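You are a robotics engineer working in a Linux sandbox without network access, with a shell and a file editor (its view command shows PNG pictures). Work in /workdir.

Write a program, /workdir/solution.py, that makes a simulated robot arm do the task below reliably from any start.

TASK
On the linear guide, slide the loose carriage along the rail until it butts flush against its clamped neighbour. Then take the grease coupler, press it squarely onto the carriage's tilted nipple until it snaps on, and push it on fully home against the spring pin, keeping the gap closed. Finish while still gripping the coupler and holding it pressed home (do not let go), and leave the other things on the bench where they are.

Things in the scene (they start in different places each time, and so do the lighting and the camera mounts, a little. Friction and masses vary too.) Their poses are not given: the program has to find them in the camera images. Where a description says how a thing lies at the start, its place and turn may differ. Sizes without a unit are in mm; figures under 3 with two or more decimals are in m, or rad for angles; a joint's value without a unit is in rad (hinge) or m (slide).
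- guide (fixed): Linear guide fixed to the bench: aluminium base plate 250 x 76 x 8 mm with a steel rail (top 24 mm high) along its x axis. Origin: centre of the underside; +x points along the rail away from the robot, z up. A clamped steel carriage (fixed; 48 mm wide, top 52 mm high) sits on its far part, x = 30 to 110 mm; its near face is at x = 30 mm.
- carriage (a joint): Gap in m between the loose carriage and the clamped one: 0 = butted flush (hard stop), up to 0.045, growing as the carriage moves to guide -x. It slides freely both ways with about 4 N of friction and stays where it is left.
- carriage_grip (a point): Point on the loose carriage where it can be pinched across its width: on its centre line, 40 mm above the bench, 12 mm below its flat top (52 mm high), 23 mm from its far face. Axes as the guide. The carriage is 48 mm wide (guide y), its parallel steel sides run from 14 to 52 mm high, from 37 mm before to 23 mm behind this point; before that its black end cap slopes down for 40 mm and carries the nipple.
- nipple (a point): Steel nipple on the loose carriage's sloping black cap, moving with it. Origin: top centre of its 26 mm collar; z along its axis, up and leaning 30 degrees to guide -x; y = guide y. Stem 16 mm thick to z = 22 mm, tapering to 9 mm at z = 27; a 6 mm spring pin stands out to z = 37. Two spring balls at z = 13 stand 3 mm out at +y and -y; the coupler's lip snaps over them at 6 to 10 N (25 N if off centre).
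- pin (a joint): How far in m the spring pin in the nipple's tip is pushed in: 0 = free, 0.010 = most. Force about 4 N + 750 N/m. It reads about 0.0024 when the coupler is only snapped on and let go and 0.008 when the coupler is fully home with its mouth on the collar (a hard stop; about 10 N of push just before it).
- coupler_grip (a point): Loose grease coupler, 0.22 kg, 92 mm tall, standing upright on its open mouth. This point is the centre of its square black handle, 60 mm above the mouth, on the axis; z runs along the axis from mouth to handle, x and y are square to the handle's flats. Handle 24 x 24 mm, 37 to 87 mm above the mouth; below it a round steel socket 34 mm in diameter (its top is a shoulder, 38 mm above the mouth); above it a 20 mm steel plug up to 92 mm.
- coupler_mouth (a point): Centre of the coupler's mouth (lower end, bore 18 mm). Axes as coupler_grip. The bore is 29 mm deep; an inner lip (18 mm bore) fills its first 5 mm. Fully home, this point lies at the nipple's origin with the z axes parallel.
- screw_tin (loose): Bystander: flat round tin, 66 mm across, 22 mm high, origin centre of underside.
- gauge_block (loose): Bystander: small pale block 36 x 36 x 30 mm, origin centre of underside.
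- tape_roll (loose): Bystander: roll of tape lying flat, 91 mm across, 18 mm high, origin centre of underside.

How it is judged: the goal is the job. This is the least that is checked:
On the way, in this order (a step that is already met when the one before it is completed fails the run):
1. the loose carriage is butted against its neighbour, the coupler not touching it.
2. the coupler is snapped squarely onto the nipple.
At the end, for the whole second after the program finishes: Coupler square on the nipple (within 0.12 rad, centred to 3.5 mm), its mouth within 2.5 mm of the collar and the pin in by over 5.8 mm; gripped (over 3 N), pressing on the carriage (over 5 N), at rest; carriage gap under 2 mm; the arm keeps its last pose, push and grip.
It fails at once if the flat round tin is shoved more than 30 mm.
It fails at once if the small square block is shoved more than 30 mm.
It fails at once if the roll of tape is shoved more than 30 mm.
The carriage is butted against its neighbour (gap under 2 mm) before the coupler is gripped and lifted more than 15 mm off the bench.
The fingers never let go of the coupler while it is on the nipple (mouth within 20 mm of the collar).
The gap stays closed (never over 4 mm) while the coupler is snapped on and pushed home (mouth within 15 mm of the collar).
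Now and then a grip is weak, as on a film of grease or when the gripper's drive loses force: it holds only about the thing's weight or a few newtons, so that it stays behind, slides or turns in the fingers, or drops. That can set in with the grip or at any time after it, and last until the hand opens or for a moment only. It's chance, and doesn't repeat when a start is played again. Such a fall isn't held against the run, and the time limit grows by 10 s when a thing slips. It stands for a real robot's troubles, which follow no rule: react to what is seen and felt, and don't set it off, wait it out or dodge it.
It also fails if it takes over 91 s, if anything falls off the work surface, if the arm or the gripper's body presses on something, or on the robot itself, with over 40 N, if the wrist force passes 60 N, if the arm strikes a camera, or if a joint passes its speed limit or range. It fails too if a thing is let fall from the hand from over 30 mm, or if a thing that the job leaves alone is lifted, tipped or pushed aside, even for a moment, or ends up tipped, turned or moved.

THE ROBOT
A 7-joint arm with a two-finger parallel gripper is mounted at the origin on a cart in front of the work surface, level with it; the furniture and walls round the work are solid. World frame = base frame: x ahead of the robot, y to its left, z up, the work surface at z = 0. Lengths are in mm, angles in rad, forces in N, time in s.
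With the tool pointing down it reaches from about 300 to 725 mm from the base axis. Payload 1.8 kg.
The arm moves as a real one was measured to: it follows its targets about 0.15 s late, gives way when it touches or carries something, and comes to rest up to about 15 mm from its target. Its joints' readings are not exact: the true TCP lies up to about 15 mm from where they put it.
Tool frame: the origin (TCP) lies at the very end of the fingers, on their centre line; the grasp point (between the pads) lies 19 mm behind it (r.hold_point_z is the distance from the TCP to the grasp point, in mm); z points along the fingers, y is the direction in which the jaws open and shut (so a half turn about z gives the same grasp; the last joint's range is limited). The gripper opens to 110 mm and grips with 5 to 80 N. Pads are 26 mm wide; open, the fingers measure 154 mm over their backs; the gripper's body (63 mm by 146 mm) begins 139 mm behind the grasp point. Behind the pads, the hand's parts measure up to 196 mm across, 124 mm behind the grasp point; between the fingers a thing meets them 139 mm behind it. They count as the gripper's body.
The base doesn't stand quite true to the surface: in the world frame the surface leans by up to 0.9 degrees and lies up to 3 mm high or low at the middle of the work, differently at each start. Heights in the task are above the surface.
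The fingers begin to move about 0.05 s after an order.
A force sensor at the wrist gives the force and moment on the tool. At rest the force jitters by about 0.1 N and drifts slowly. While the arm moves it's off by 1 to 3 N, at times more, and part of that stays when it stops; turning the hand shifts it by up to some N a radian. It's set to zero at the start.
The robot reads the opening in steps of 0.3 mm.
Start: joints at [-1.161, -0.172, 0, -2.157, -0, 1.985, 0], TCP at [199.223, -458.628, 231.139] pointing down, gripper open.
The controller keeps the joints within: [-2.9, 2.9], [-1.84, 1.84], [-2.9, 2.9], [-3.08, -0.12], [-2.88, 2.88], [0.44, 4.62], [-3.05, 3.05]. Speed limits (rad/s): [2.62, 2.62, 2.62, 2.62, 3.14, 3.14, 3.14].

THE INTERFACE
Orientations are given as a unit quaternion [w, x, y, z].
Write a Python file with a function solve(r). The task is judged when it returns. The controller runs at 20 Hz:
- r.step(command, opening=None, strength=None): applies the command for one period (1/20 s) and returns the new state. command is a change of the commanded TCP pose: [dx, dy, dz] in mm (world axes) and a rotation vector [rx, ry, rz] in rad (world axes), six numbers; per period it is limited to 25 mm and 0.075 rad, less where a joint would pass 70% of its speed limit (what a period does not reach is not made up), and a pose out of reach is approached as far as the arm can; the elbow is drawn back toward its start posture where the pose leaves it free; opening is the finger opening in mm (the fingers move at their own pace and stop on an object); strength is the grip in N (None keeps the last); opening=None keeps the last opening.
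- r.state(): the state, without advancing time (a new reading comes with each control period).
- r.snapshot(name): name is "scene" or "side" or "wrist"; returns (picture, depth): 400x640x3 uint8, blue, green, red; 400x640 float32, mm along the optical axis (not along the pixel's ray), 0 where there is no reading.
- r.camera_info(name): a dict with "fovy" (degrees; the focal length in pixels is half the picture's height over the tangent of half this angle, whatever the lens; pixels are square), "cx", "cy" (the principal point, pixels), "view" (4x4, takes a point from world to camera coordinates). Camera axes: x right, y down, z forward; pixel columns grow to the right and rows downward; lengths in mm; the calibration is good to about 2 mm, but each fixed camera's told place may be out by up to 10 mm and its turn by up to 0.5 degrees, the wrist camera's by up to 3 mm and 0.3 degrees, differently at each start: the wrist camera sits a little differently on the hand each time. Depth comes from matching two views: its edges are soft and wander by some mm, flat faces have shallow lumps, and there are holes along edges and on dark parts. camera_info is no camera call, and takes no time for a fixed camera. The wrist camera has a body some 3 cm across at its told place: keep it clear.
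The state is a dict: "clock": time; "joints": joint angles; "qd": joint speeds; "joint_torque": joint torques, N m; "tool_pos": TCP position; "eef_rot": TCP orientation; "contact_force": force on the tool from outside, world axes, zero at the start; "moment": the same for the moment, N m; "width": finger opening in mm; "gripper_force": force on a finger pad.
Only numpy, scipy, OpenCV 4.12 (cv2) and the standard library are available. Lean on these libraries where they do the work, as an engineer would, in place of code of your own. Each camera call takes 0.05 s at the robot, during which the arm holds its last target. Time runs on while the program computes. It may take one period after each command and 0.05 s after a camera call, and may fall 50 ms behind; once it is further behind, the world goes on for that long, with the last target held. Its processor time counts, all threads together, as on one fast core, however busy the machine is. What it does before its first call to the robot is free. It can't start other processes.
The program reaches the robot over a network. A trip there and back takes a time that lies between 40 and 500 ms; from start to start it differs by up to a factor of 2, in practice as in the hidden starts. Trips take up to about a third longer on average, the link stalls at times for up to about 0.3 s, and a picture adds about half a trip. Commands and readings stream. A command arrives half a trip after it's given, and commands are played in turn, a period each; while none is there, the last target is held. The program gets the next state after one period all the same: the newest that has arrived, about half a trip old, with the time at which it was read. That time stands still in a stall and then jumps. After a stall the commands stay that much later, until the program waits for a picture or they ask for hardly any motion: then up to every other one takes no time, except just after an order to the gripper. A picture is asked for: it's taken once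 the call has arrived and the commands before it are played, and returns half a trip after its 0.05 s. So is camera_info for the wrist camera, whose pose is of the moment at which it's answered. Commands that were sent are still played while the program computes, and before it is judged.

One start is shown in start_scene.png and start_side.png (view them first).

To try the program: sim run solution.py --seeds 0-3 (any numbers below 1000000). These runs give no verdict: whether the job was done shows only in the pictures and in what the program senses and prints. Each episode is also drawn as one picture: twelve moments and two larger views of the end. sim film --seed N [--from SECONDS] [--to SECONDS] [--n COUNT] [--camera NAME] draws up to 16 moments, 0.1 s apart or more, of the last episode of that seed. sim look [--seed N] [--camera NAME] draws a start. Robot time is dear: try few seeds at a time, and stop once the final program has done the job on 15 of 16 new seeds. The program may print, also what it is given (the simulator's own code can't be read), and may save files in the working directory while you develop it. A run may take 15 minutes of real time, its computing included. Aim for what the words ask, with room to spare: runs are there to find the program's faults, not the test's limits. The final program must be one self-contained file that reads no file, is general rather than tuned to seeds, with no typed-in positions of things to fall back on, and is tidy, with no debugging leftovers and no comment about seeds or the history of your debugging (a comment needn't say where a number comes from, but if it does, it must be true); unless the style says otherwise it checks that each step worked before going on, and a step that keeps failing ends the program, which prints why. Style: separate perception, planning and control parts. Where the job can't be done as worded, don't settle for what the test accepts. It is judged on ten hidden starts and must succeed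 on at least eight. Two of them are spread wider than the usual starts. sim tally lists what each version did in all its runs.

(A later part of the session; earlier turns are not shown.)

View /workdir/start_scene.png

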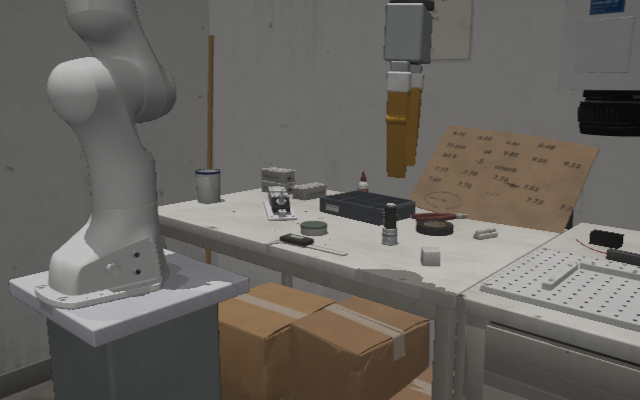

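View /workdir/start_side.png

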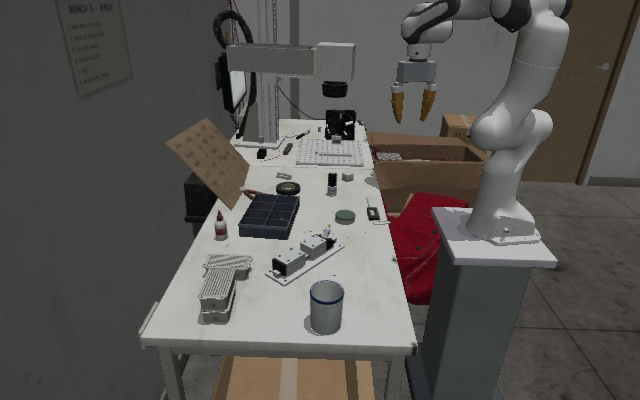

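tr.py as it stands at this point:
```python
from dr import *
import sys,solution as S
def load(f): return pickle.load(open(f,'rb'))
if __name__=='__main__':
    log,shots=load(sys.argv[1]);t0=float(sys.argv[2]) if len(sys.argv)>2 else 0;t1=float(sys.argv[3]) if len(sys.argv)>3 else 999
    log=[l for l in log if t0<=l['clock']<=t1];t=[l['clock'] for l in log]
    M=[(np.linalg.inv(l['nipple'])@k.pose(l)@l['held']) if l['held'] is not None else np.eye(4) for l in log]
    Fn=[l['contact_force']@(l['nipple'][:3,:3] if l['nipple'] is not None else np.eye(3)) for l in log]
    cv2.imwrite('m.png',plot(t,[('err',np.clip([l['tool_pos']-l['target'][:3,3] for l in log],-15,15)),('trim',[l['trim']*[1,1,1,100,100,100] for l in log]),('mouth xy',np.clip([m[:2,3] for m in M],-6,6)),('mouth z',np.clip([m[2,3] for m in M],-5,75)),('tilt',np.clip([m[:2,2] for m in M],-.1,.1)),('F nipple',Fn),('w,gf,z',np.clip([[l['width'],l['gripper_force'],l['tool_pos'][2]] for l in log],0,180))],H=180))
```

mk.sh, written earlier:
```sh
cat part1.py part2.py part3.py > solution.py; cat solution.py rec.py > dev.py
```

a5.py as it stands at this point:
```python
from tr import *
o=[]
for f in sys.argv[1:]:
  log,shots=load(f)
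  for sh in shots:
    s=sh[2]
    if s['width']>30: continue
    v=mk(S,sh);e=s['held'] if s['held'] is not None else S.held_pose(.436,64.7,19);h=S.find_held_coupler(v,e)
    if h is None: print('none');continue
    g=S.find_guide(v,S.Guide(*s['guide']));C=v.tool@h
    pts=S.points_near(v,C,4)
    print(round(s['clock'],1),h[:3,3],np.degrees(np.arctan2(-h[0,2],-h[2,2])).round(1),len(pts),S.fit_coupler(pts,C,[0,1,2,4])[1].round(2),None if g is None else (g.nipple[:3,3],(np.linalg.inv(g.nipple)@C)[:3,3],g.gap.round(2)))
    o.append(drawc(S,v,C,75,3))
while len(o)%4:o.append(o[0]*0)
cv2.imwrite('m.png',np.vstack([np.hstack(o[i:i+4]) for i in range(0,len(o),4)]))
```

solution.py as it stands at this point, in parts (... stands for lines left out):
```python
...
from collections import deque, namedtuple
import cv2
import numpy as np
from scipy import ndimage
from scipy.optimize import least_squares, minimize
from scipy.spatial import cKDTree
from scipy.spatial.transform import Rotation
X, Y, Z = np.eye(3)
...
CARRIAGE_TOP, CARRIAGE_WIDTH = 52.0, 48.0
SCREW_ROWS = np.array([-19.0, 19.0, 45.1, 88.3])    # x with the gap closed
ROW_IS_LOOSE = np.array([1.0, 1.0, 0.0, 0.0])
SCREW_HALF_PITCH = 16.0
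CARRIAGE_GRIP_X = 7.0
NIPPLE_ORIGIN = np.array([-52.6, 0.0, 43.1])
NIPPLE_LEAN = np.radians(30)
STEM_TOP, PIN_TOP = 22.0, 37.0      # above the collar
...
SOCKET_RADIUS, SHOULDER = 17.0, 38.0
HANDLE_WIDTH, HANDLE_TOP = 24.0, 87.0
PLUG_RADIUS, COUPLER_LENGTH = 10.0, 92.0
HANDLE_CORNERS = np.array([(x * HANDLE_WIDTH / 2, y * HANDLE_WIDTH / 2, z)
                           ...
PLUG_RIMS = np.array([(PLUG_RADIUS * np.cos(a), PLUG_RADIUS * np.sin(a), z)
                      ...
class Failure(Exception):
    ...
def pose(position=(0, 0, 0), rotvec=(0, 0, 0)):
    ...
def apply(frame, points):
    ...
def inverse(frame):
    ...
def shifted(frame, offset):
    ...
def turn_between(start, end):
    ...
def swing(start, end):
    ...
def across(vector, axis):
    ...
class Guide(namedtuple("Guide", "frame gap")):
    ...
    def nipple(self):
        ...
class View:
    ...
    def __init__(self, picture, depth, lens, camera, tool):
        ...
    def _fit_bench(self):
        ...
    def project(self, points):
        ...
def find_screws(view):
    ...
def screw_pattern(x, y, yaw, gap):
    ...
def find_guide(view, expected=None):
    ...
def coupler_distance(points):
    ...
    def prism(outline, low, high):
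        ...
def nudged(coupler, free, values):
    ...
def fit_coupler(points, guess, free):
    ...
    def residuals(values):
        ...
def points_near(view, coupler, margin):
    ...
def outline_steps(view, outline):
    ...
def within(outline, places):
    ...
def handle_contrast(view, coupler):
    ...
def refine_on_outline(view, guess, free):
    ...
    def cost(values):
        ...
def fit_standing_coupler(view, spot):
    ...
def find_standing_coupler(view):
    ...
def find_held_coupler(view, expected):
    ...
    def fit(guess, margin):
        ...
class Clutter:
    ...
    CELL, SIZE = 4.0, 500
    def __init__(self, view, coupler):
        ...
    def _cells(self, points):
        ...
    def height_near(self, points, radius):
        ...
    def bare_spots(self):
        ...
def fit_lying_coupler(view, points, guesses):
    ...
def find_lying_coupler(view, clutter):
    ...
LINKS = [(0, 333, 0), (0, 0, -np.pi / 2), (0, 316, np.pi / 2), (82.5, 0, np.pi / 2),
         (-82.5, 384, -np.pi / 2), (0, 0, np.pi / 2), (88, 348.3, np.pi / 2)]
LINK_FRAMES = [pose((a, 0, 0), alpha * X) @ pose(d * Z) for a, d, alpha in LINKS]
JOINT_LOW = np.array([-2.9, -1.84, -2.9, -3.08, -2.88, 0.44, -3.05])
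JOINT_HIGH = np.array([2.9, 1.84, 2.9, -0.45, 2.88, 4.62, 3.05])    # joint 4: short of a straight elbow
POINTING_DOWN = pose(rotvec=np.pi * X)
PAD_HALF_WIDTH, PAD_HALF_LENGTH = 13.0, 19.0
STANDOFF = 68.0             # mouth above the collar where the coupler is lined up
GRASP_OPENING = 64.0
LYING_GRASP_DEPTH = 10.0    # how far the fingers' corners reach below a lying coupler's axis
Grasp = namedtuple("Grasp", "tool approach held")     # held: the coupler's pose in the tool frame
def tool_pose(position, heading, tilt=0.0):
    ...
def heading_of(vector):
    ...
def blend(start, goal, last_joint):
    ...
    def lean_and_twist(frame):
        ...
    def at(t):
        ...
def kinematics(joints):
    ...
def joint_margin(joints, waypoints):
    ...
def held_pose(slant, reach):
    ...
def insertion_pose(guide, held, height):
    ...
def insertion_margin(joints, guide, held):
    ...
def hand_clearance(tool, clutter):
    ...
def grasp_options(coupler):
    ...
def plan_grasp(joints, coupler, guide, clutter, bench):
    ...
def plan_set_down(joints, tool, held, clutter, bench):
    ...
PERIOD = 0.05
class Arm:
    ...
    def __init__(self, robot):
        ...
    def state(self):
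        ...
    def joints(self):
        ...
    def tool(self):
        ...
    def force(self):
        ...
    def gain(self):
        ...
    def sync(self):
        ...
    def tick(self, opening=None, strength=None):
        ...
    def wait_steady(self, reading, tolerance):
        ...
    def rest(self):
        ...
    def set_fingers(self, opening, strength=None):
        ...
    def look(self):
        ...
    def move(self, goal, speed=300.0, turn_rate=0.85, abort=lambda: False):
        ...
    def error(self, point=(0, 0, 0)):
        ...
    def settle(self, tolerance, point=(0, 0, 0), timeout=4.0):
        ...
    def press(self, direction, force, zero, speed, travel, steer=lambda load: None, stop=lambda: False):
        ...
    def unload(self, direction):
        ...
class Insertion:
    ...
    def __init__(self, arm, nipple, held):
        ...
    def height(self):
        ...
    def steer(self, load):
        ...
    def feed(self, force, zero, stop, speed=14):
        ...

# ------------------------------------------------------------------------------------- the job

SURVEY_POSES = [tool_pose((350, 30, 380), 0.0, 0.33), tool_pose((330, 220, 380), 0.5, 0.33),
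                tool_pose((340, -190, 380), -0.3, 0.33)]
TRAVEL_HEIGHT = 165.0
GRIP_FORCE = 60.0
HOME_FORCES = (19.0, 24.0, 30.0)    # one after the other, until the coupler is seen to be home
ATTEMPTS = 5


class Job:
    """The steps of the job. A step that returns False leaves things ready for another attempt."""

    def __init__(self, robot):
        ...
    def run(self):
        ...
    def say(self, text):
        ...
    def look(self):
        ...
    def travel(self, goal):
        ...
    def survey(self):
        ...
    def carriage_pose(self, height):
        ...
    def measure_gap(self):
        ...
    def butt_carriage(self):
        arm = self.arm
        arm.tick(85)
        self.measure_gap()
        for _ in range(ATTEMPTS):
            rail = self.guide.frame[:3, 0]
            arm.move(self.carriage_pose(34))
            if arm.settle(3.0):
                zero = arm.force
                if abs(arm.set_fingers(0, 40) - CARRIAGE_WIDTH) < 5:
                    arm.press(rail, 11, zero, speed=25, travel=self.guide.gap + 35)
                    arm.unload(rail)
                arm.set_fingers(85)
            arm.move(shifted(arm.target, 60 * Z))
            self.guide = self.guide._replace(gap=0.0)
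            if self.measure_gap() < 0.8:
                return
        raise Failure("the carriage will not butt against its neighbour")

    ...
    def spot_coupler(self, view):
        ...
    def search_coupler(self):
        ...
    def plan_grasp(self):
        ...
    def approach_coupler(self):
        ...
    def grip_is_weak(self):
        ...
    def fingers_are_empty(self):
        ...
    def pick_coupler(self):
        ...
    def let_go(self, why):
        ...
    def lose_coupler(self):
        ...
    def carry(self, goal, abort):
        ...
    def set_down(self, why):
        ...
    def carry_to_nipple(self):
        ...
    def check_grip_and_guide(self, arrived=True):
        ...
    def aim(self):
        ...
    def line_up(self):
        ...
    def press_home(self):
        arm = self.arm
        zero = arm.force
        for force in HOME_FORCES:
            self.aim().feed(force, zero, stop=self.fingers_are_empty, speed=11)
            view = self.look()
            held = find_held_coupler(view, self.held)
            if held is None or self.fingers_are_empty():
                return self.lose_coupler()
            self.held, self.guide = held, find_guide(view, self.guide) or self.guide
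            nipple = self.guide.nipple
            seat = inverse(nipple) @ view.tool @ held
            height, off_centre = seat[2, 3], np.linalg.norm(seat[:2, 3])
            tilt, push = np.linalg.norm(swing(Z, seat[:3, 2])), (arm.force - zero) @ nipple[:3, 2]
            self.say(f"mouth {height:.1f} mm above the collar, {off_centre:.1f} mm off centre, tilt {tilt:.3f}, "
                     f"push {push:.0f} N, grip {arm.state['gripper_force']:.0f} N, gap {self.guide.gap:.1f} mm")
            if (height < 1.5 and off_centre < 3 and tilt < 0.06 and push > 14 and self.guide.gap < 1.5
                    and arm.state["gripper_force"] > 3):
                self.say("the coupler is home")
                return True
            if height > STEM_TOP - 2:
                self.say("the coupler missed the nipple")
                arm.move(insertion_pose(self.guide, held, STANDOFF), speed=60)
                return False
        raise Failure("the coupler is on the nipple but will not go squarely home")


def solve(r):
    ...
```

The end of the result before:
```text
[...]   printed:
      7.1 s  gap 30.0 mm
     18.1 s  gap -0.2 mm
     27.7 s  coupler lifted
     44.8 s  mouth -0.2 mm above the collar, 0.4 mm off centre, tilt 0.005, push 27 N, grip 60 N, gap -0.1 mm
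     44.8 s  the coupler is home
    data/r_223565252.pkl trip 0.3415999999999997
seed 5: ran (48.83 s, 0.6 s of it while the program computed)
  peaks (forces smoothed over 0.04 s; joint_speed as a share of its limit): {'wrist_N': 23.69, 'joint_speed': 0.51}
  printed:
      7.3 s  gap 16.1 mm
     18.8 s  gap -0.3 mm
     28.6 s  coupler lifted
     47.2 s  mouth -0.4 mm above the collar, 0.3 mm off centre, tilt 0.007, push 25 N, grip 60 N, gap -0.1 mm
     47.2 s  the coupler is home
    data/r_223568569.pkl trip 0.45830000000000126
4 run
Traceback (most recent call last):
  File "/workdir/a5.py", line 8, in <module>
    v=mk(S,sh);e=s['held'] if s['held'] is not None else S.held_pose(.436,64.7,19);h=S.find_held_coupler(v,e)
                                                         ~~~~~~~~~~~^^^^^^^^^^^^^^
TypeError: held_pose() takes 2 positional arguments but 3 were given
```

```bash
cd /workdir; sed -i 's/.436,64.7,19/.436,19/' a5.py; python3 a5.py $(grep -o 'data/r_[0-9]*.pkl' out.txt); cp m.png m2.png; python3 tr.py data/r_223539032.pkl 27; cp m.png m3.png; python3 tr.py data/r_223568569.pkl 0
```

View /workdir/m.png

View /workdir/m2.png

View /workdir/m3.png

```text
30.2 [26.699  0.997 39.567] 25.2 3722 0.86 None
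33.9 [26.656  0.957 39.51 ] 25.3 3664 0.89 (array([502.384, 171.73 ,  52.507]), array([-7.359,  0.172, 65.756]), np.float64(-0.21))
40.0 [26.658  1.23  39.571] 25.2 3879 0.88 (array([501.723, 173.018,  52.124]), array([ 0.421, -1.258, 46.441]), np.float64(-0.22))
48.2 [26.603  1.223 39.616] 25.1 4104 0.83 (array([500.831, 174.605,  51.43 ]), array([-0.021, -0.258, -0.374]), np.float64(-0.17))
27.9 [26.969  0.274 38.388] 25.2 3665 0.87 None
31.2 [26.968  0.274 38.22 ] 25.3 3638 0.89 (array([499.516, 150.399,  46.881]), array([-7.859,  1.529, 68.925]), np.float64(0.29))
36.7 [26.982  0.268 38.19 ] 25.3 3792 0.89 (array([498.819, 151.756,  46.735]), array([-0.021, -1.9  , 47.936]), np.float64(0.24))
44.4 [26.855  0.41  38.163] 25.2 3972 0.86 (array([497.845, 153.18 ,  46.549]), array([-0.239, -0.323,  1.192]), np.float64(0.25))
27.7 [28.016 -0.088 39.387] 25.3 3800 0.89 None
31.5 [27.88   0.443 39.188] 25.3 3556 0.87 (array([486.933, 198.988,  51.991]), array([-7.261,  4.365, 66.535]), np.float64(-0.0))
36.8 [27.894 -0.044 39.34 ] 25.2 3644 0.88 (array([487.261, 199.002,  51.792]), array([-0.164,  0.963, 46.011]), np.float64(-0.02))
44.8 [28.046  0.109 39.149] 25.3 3986 0.84 (array([486.586, 200.475,  51.184]), array([-0.043, -0.37 , -0.246]), np.float64(-0.05))
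28.6 [28.105  1.2   40.256] 25.0 3607 0.89 None
32.6 [27.842  1.235 40.245] 24.8 3480 0.87 (array([537.453, 145.89 ,  52.124]), array([-3.744, -0.338, 67.712]), np.float64(-0.23))
39.0 [27.902  1.492 40.289] 25.0 3387 0.87 (array([536.829, 146.727,  51.954]), array([-1.064, -0.86 , 46.345]), np.float64(-0.15))
47.2 [27.98   1.301 40.295] 24.9 3980 0.82 (array([535.953, 148.396,  51.26 ]), array([-0.075, -0.243, -0.393]), np.float64(-0.12))
```

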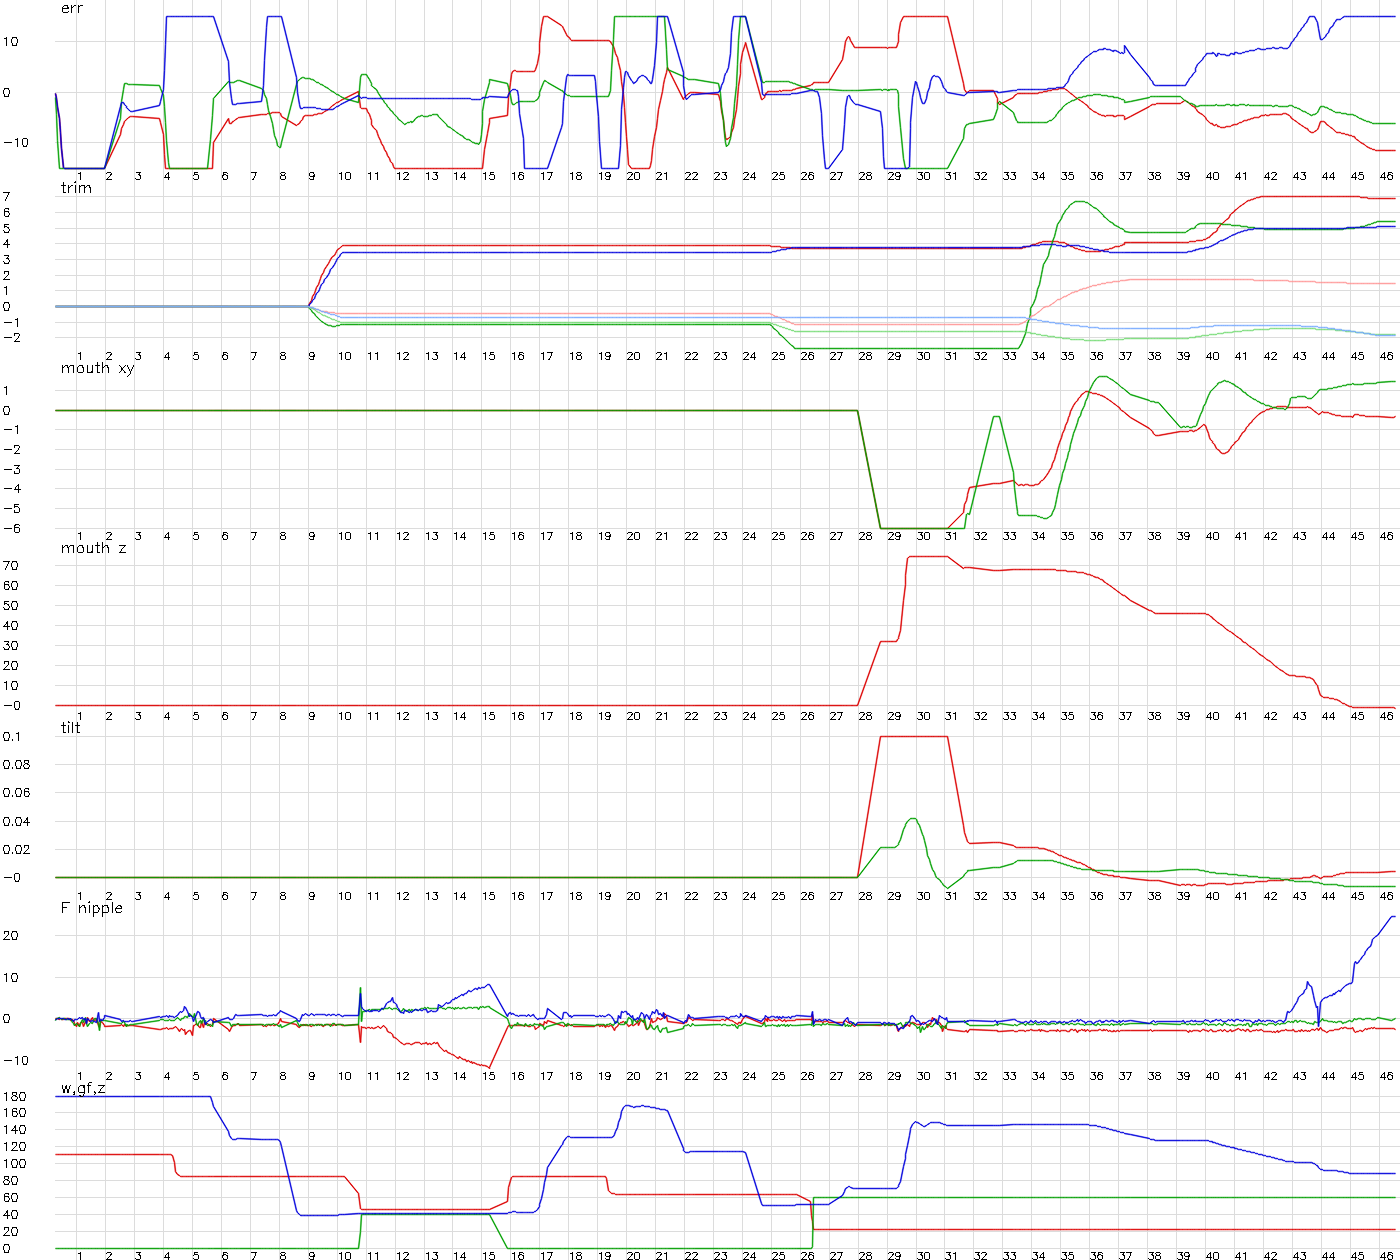

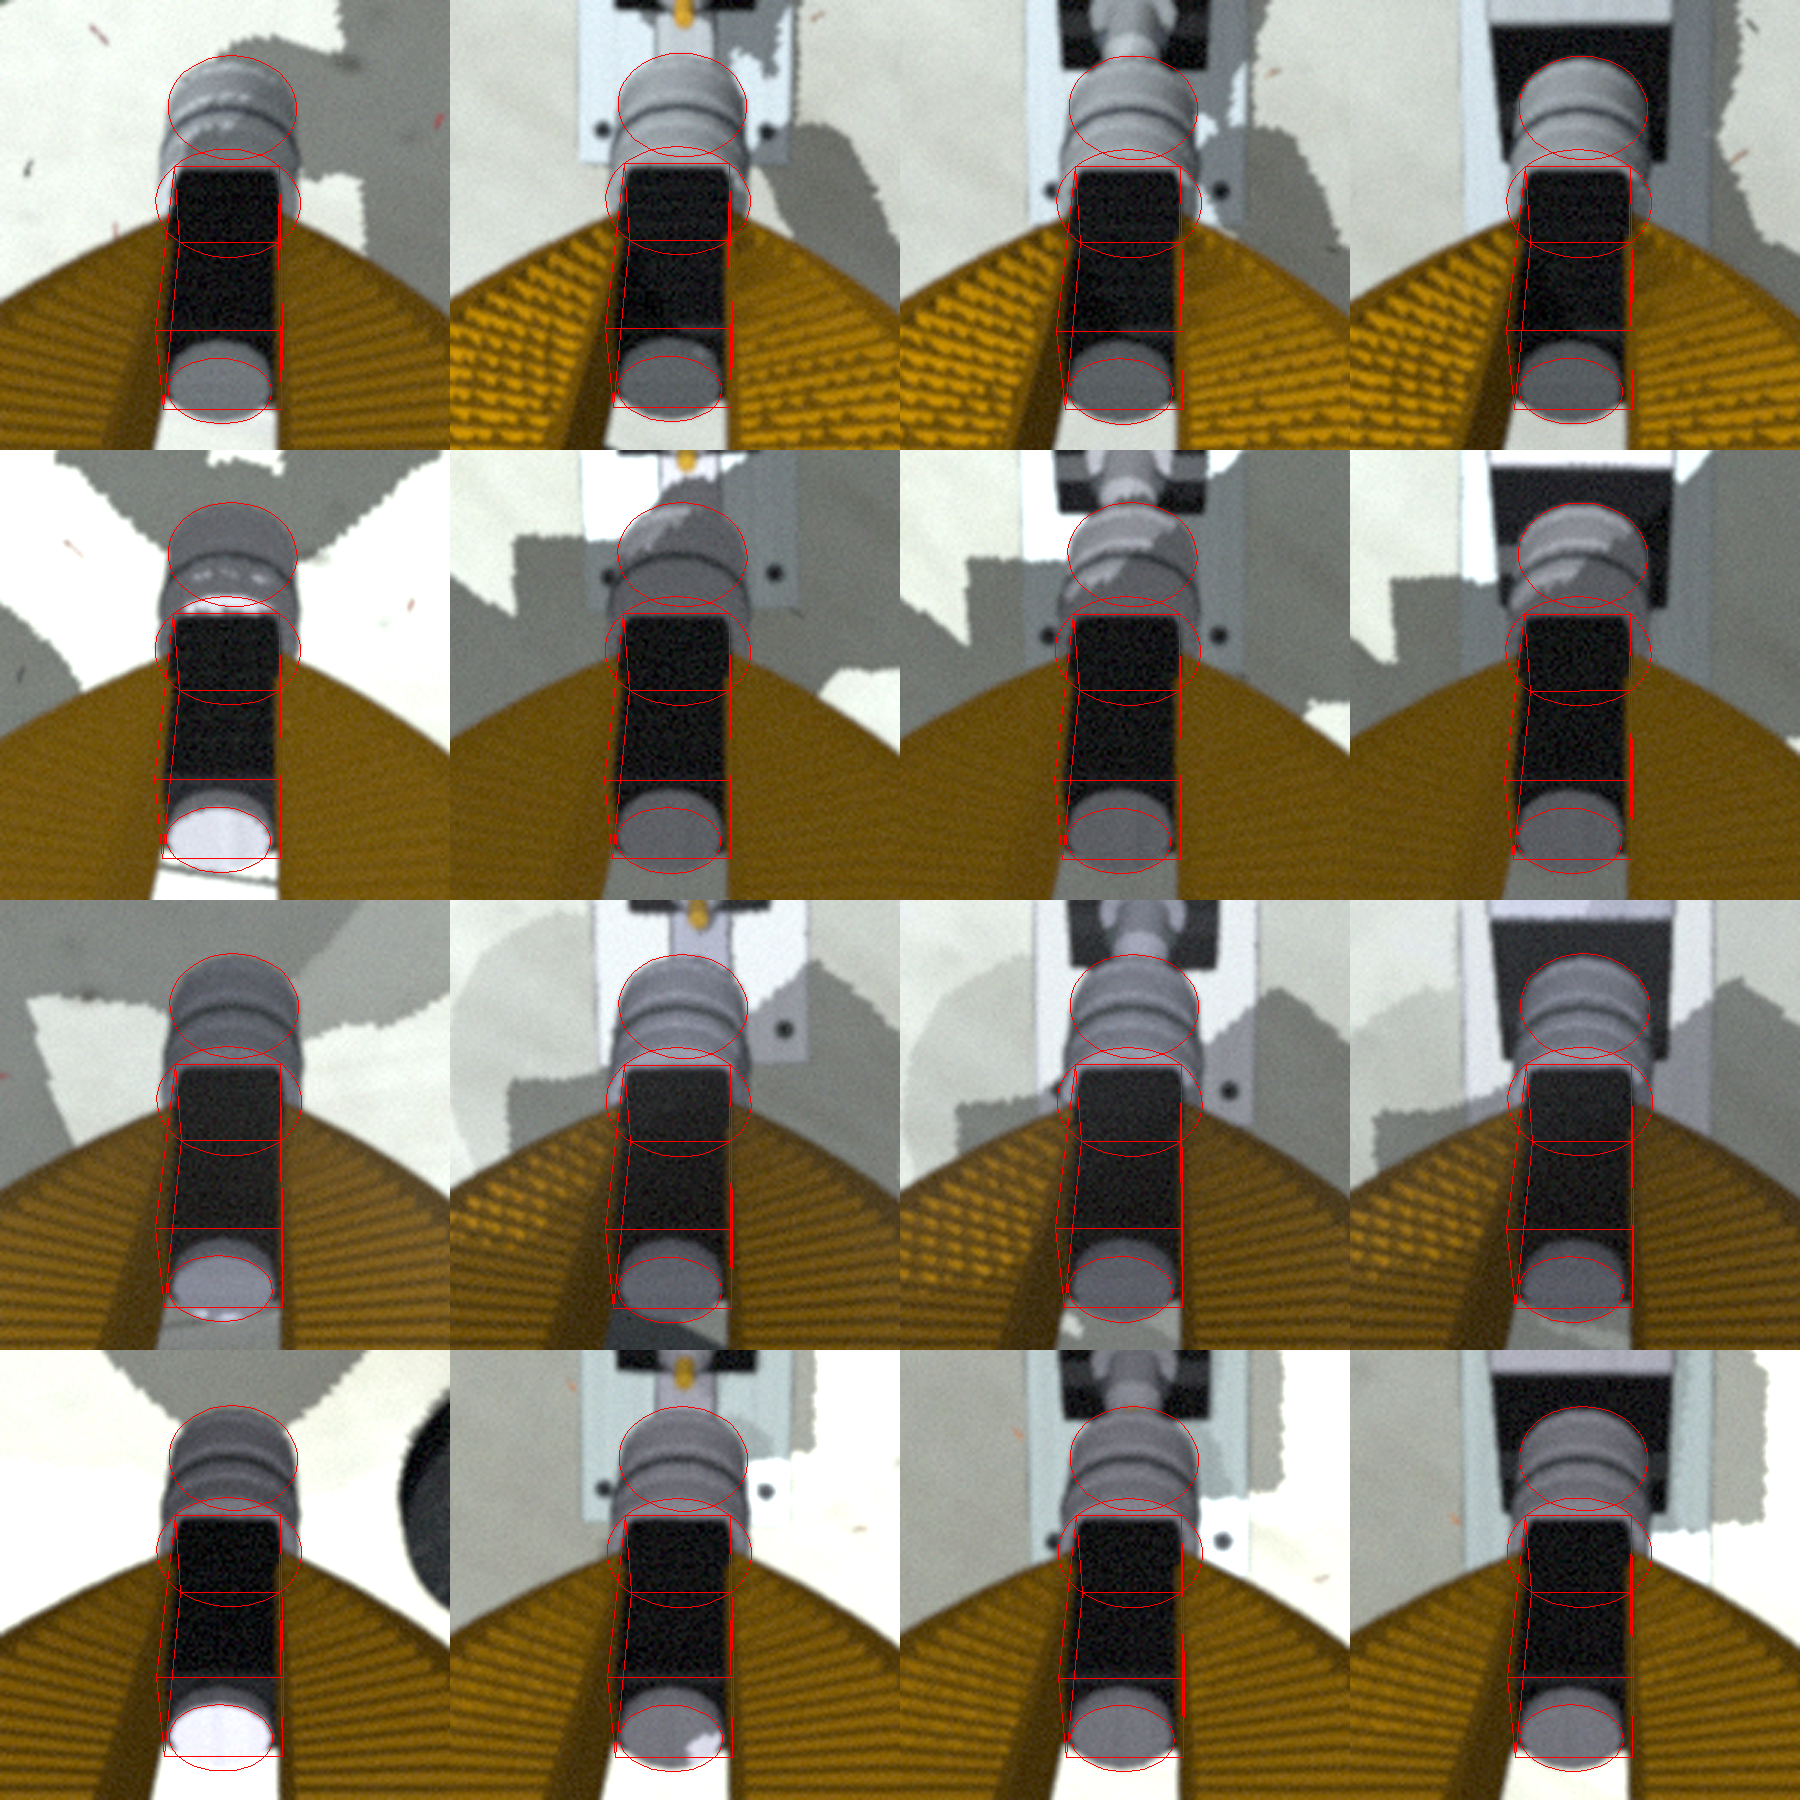

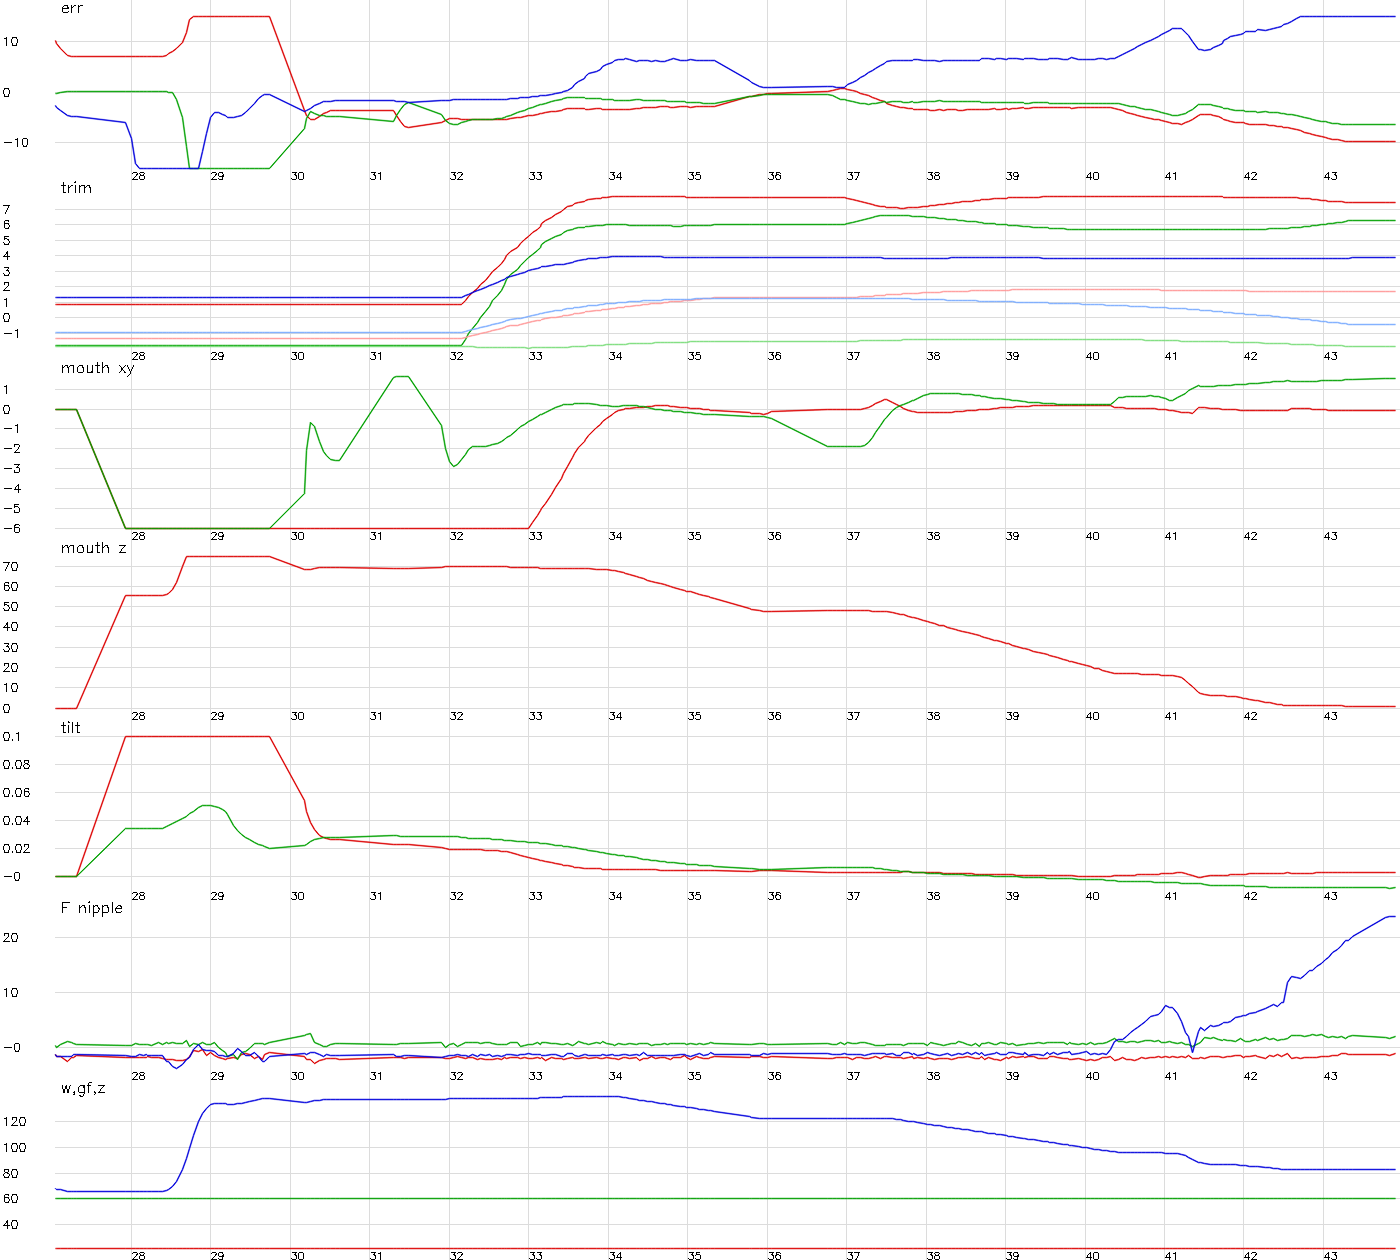

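```bash
cd /workdir; python3 - <<'E'
s=open('part3.py').read()
s=s.replace("""                    arm.press(rail, 11, zero, speed=25, travel=self.guide.gap + 35)
""","""                    arm.move(shifted(arm.target, (self.guide.gap + 3) * rail), speed=35)
                    arm.press(rail, 10, zero, speed=25, travel=30)
""")
s=s.replace("(19.0, 24.0, 30.0)","(17.0, 22.0, 28.0)").replace("height < 1.5 and off","height < 2 and off")
open('part3.py','w').write(s)
E
cat > inj.py <<'E'

_step=_R.step; _c=Job.carry_to_nipple; _N=[None]
def _carry(s):
    if _N[0] is None: _N[0]=-int(14+(s.guide.frame[0,3]*7)%24)
    return _c(s)
Job.carry_to_nipple=_carry
def _s(s,c,o=None,f=None):
    if _N[0] is not None:
        _N[0]+=1
        if _N[0]==0: o=30; print('inject')
        if _N[0]==4: o=0
    return _step(s,c,o,f)
_R.step=_s
E
sh mk.sh; cat dev.py inj.py > dev2.py; sim run dev2.py --seeds 6-9 | tee out.txt
```

```text
seed 6: ran (36.92 s, 1.08 s of it while the program computed)
  peaks (forces smoothed over 0.04 s; joint_speed as a share of its limit): {'wrist_N': 12.65, 'joint_speed': 0.52}
  printed:
      7.4 s  gap 39.5 mm
     17.6 s  gap -0.2 mm
     28.3 s  coupler lifted
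    inject
     31.1 s  the coupler fell from the fingers
    stopped: no grasp of the coupler is within reach and clear of other things
    data/r_224331119.pkl trip 0.35829999999999984
seed 7: ran (35.36 s, 1.09 s of it while the program computed)
  peaks (forces smoothed over 0.04 s; joint_speed as a share of its limit): {'wrist_N': 13.03, 'joint_speed': 0.46}
  printed:
      7.3 s  gap 22.1 mm
     17.2 s  gap -0.3 mm
     26.7 s  coupler lifted
    inject
     30.1 s  the coupler fell from the fingers
    stopped: no grasp of the coupler is within reach and clear of other things
    data/r_224336922.pkl trip 0.35829999999999984
seed 8: ran (38.62 s, 0.89 s of it while the program computed)
  peaks (forces smoothed over 0.04 s; joint_speed as a share of its limit): {'wrist_N': 12.78, 'joint_speed': 0.44}
  printed:
      7.3 s  gap 37.1 mm
     18.6 s  gap -0.0 mm
     29.8 s  coupler lifted
    inject
     32.8 s  the coupler fell from the fingers
    stopped: no grasp of the coupler is within reach and clear of other things
    data/r_224390198.pkl trip 0.45830000000000126
seed 9: ran (39.58 s, 2.08 s of it while the program computed)
  peaks (forces smoothed over 0.04 s; joint_speed as a share of its limit): {'wrist_N': 13.13, 'joint_speed': 0.85}
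  printed:
      7.5 s  gap 33.1 mm
     18.7 s  gap 0.1 mm
     30.1 s  coupler lifted
    inject
     33.6 s  the coupler fell from the fingers
    stopped: no grasp of the coupler is within reach and clear of other things
    data/r_224374180.pkl trip 0.48330000000000073
seed 6 drawn, picture: /workdir/pics/film_20_6.png
seed 7 drawn, picture: /workdir/pics/film_20_7.png
seed 8 drawn, picture: /workdir/pics/film_20_8.png
seed 9 drawn, picture: /workdir/pics/film_20_9.png
4 run
```

```bash
cd /workdir; cat > a6.py <<'E'
from tr import *
o=[]
for f in sys.argv[1:]:
    log,shots=load(f);v0=mk(S,shots[0]);cl=S.Clutter(v0,S.find_standing_coupler(v0));v=mk(S,shots[-1])
    C=S.find_standing_coupler(v);C=S.find_lying_coupler(v,cl) if C is None else C
    print(C[:3],S.handle_contrast(v,C));o.append(np.hstack([v.picture,drawc(S,v,C,50,4)]))
    g=S.Guide(*shots[-1][2]['guide']);q=shots[-1][2]['joints']
    for t,h,c in S.grasp_options(C):
        T=t@np.linalg.inv(h);print('  ',T[:3,3],T[:3,2],round(S.hand_clearance(S.shifted(T,-S.apply(v.bench,T[:3,3]*[1,1,0])*S.Z),cl),1),round(S.joint_margin(q,[T@S.pose(-65*S.Z),T]),2),round(S.insertion_margin(q,g,h),2))
    qd=np.array([abs(l['qd']) for l in log]);i=qd.max(1).argmax();print('qd',log[i]['clock'],qd[i],log[i]['joints'])
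cv2.imwrite('m.png',np.vstack(o))
E
python3 a6.py $(grep -o 'data/r_[0-9]*.pkl' out.txt)
```

View /workdir/m.png

```text
[[   0.081    0.806    0.586  573.403]
 [   0.046   -0.591    0.806 -264.947]
 [   0.996   -0.038   -0.085   33.367]] 0.5343822905841863
   [ 604.395 -222.354   31.425] [-0.295 -0.406  0.865] -207.4 -1.0 0.97
   [ 605.464 -220.885   34.291] [-0.153 -0.211  0.965] -202.2 -1.0 0.02
   [ 606.06  -220.065   37.53 ] [-0.001 -0.002  1.   ] -181.5 -1.0 -1.0
   [ 605.917 -220.262   36.422] [0.151 0.208 0.966] -151.1 -1.0 -1.0
qd 32.95 [0.076 1.349 0.273 0.751 0.437 0.003 0.793] [-0.127 -0.408 -0.006 -2.223 -0.15   1.831 -0.434]
[[ -0.136   0.226  -0.964 481.911]
 [ -0.339   0.904   0.26    8.714]
 [  0.931   0.362  -0.047  29.962]] 0.5770006794872584
   [431.018  22.438  30.049] [ 0.516 -0.139  0.845] -205.7 -1.0 1.04
   [429.371  22.882  32.983] [ 0.288 -0.078  0.955] -202.7 -1.0 0.99
   [428.514  23.114  36.258] [ 0.039 -0.011  0.999] -207.3 -1.0 0.61
   [428.707  23.062  35.142] [-0.212  0.057  0.976] -157.8 -1.0 -1.0
qd 28.5833 [0.193 0.966 0.219 1.203 0.349 0.71  0.13 ] [-0.041  0.028 -0.018 -2.121 -0.125  1.965 -0.514]
[[   0.099    0.327    0.94   505.818]
 [   0.003   -0.945    0.328 -273.185]
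 [   0.995   -0.029   -0.095   27.966]] 0.4935913292853435
   [ 555.53  -255.835   25.503] [-0.466 -0.163  0.87 ] -207.9 -1.0 1.11
   [ 557.273 -255.226   28.351] [-0.237 -0.083  0.968] -202.1 -1.0 0.98
   [ 558.26  -254.882   31.579] [0.007 0.003 1.   ] -180.9 -1.0 0.53
   [ 558.02  -254.966   30.474] [0.251 0.088 0.964] -150.0 -1.0 -1.0
qd 34.6667 [0.117 1.15  0.218 0.355 0.457 0.194 0.811] [-0.183 -0.6    0.073 -2.389 -0.058  1.892 -0.424]
[[  0.09    0.77    0.632 584.597]
 [  0.05   -0.638   0.769  89.814]
 [  0.995  -0.037  -0.096  29.221]] 0.3025006045006714
   [618.04  130.478  26.69 ] [-0.313 -0.38   0.871] -208.1 -1.0 0.99
   [619.214 131.906  29.535] [-0.159 -0.193  0.968] -202.3 -1.0 1.03
   [619.881 132.717  32.763] [0.006 0.007 1.   ] -181.0 -1.0 0.74
   [619.719 132.52   31.658] [0.17  0.207 0.964] -175.4 -1.0 -1.0
qd 20.5833 [0.197 1.053 0.133 1.511 0.001 1.009 0.249] [ 0.209  0.391 -0.103 -1.566 -0.031  1.714 -0.342]
```

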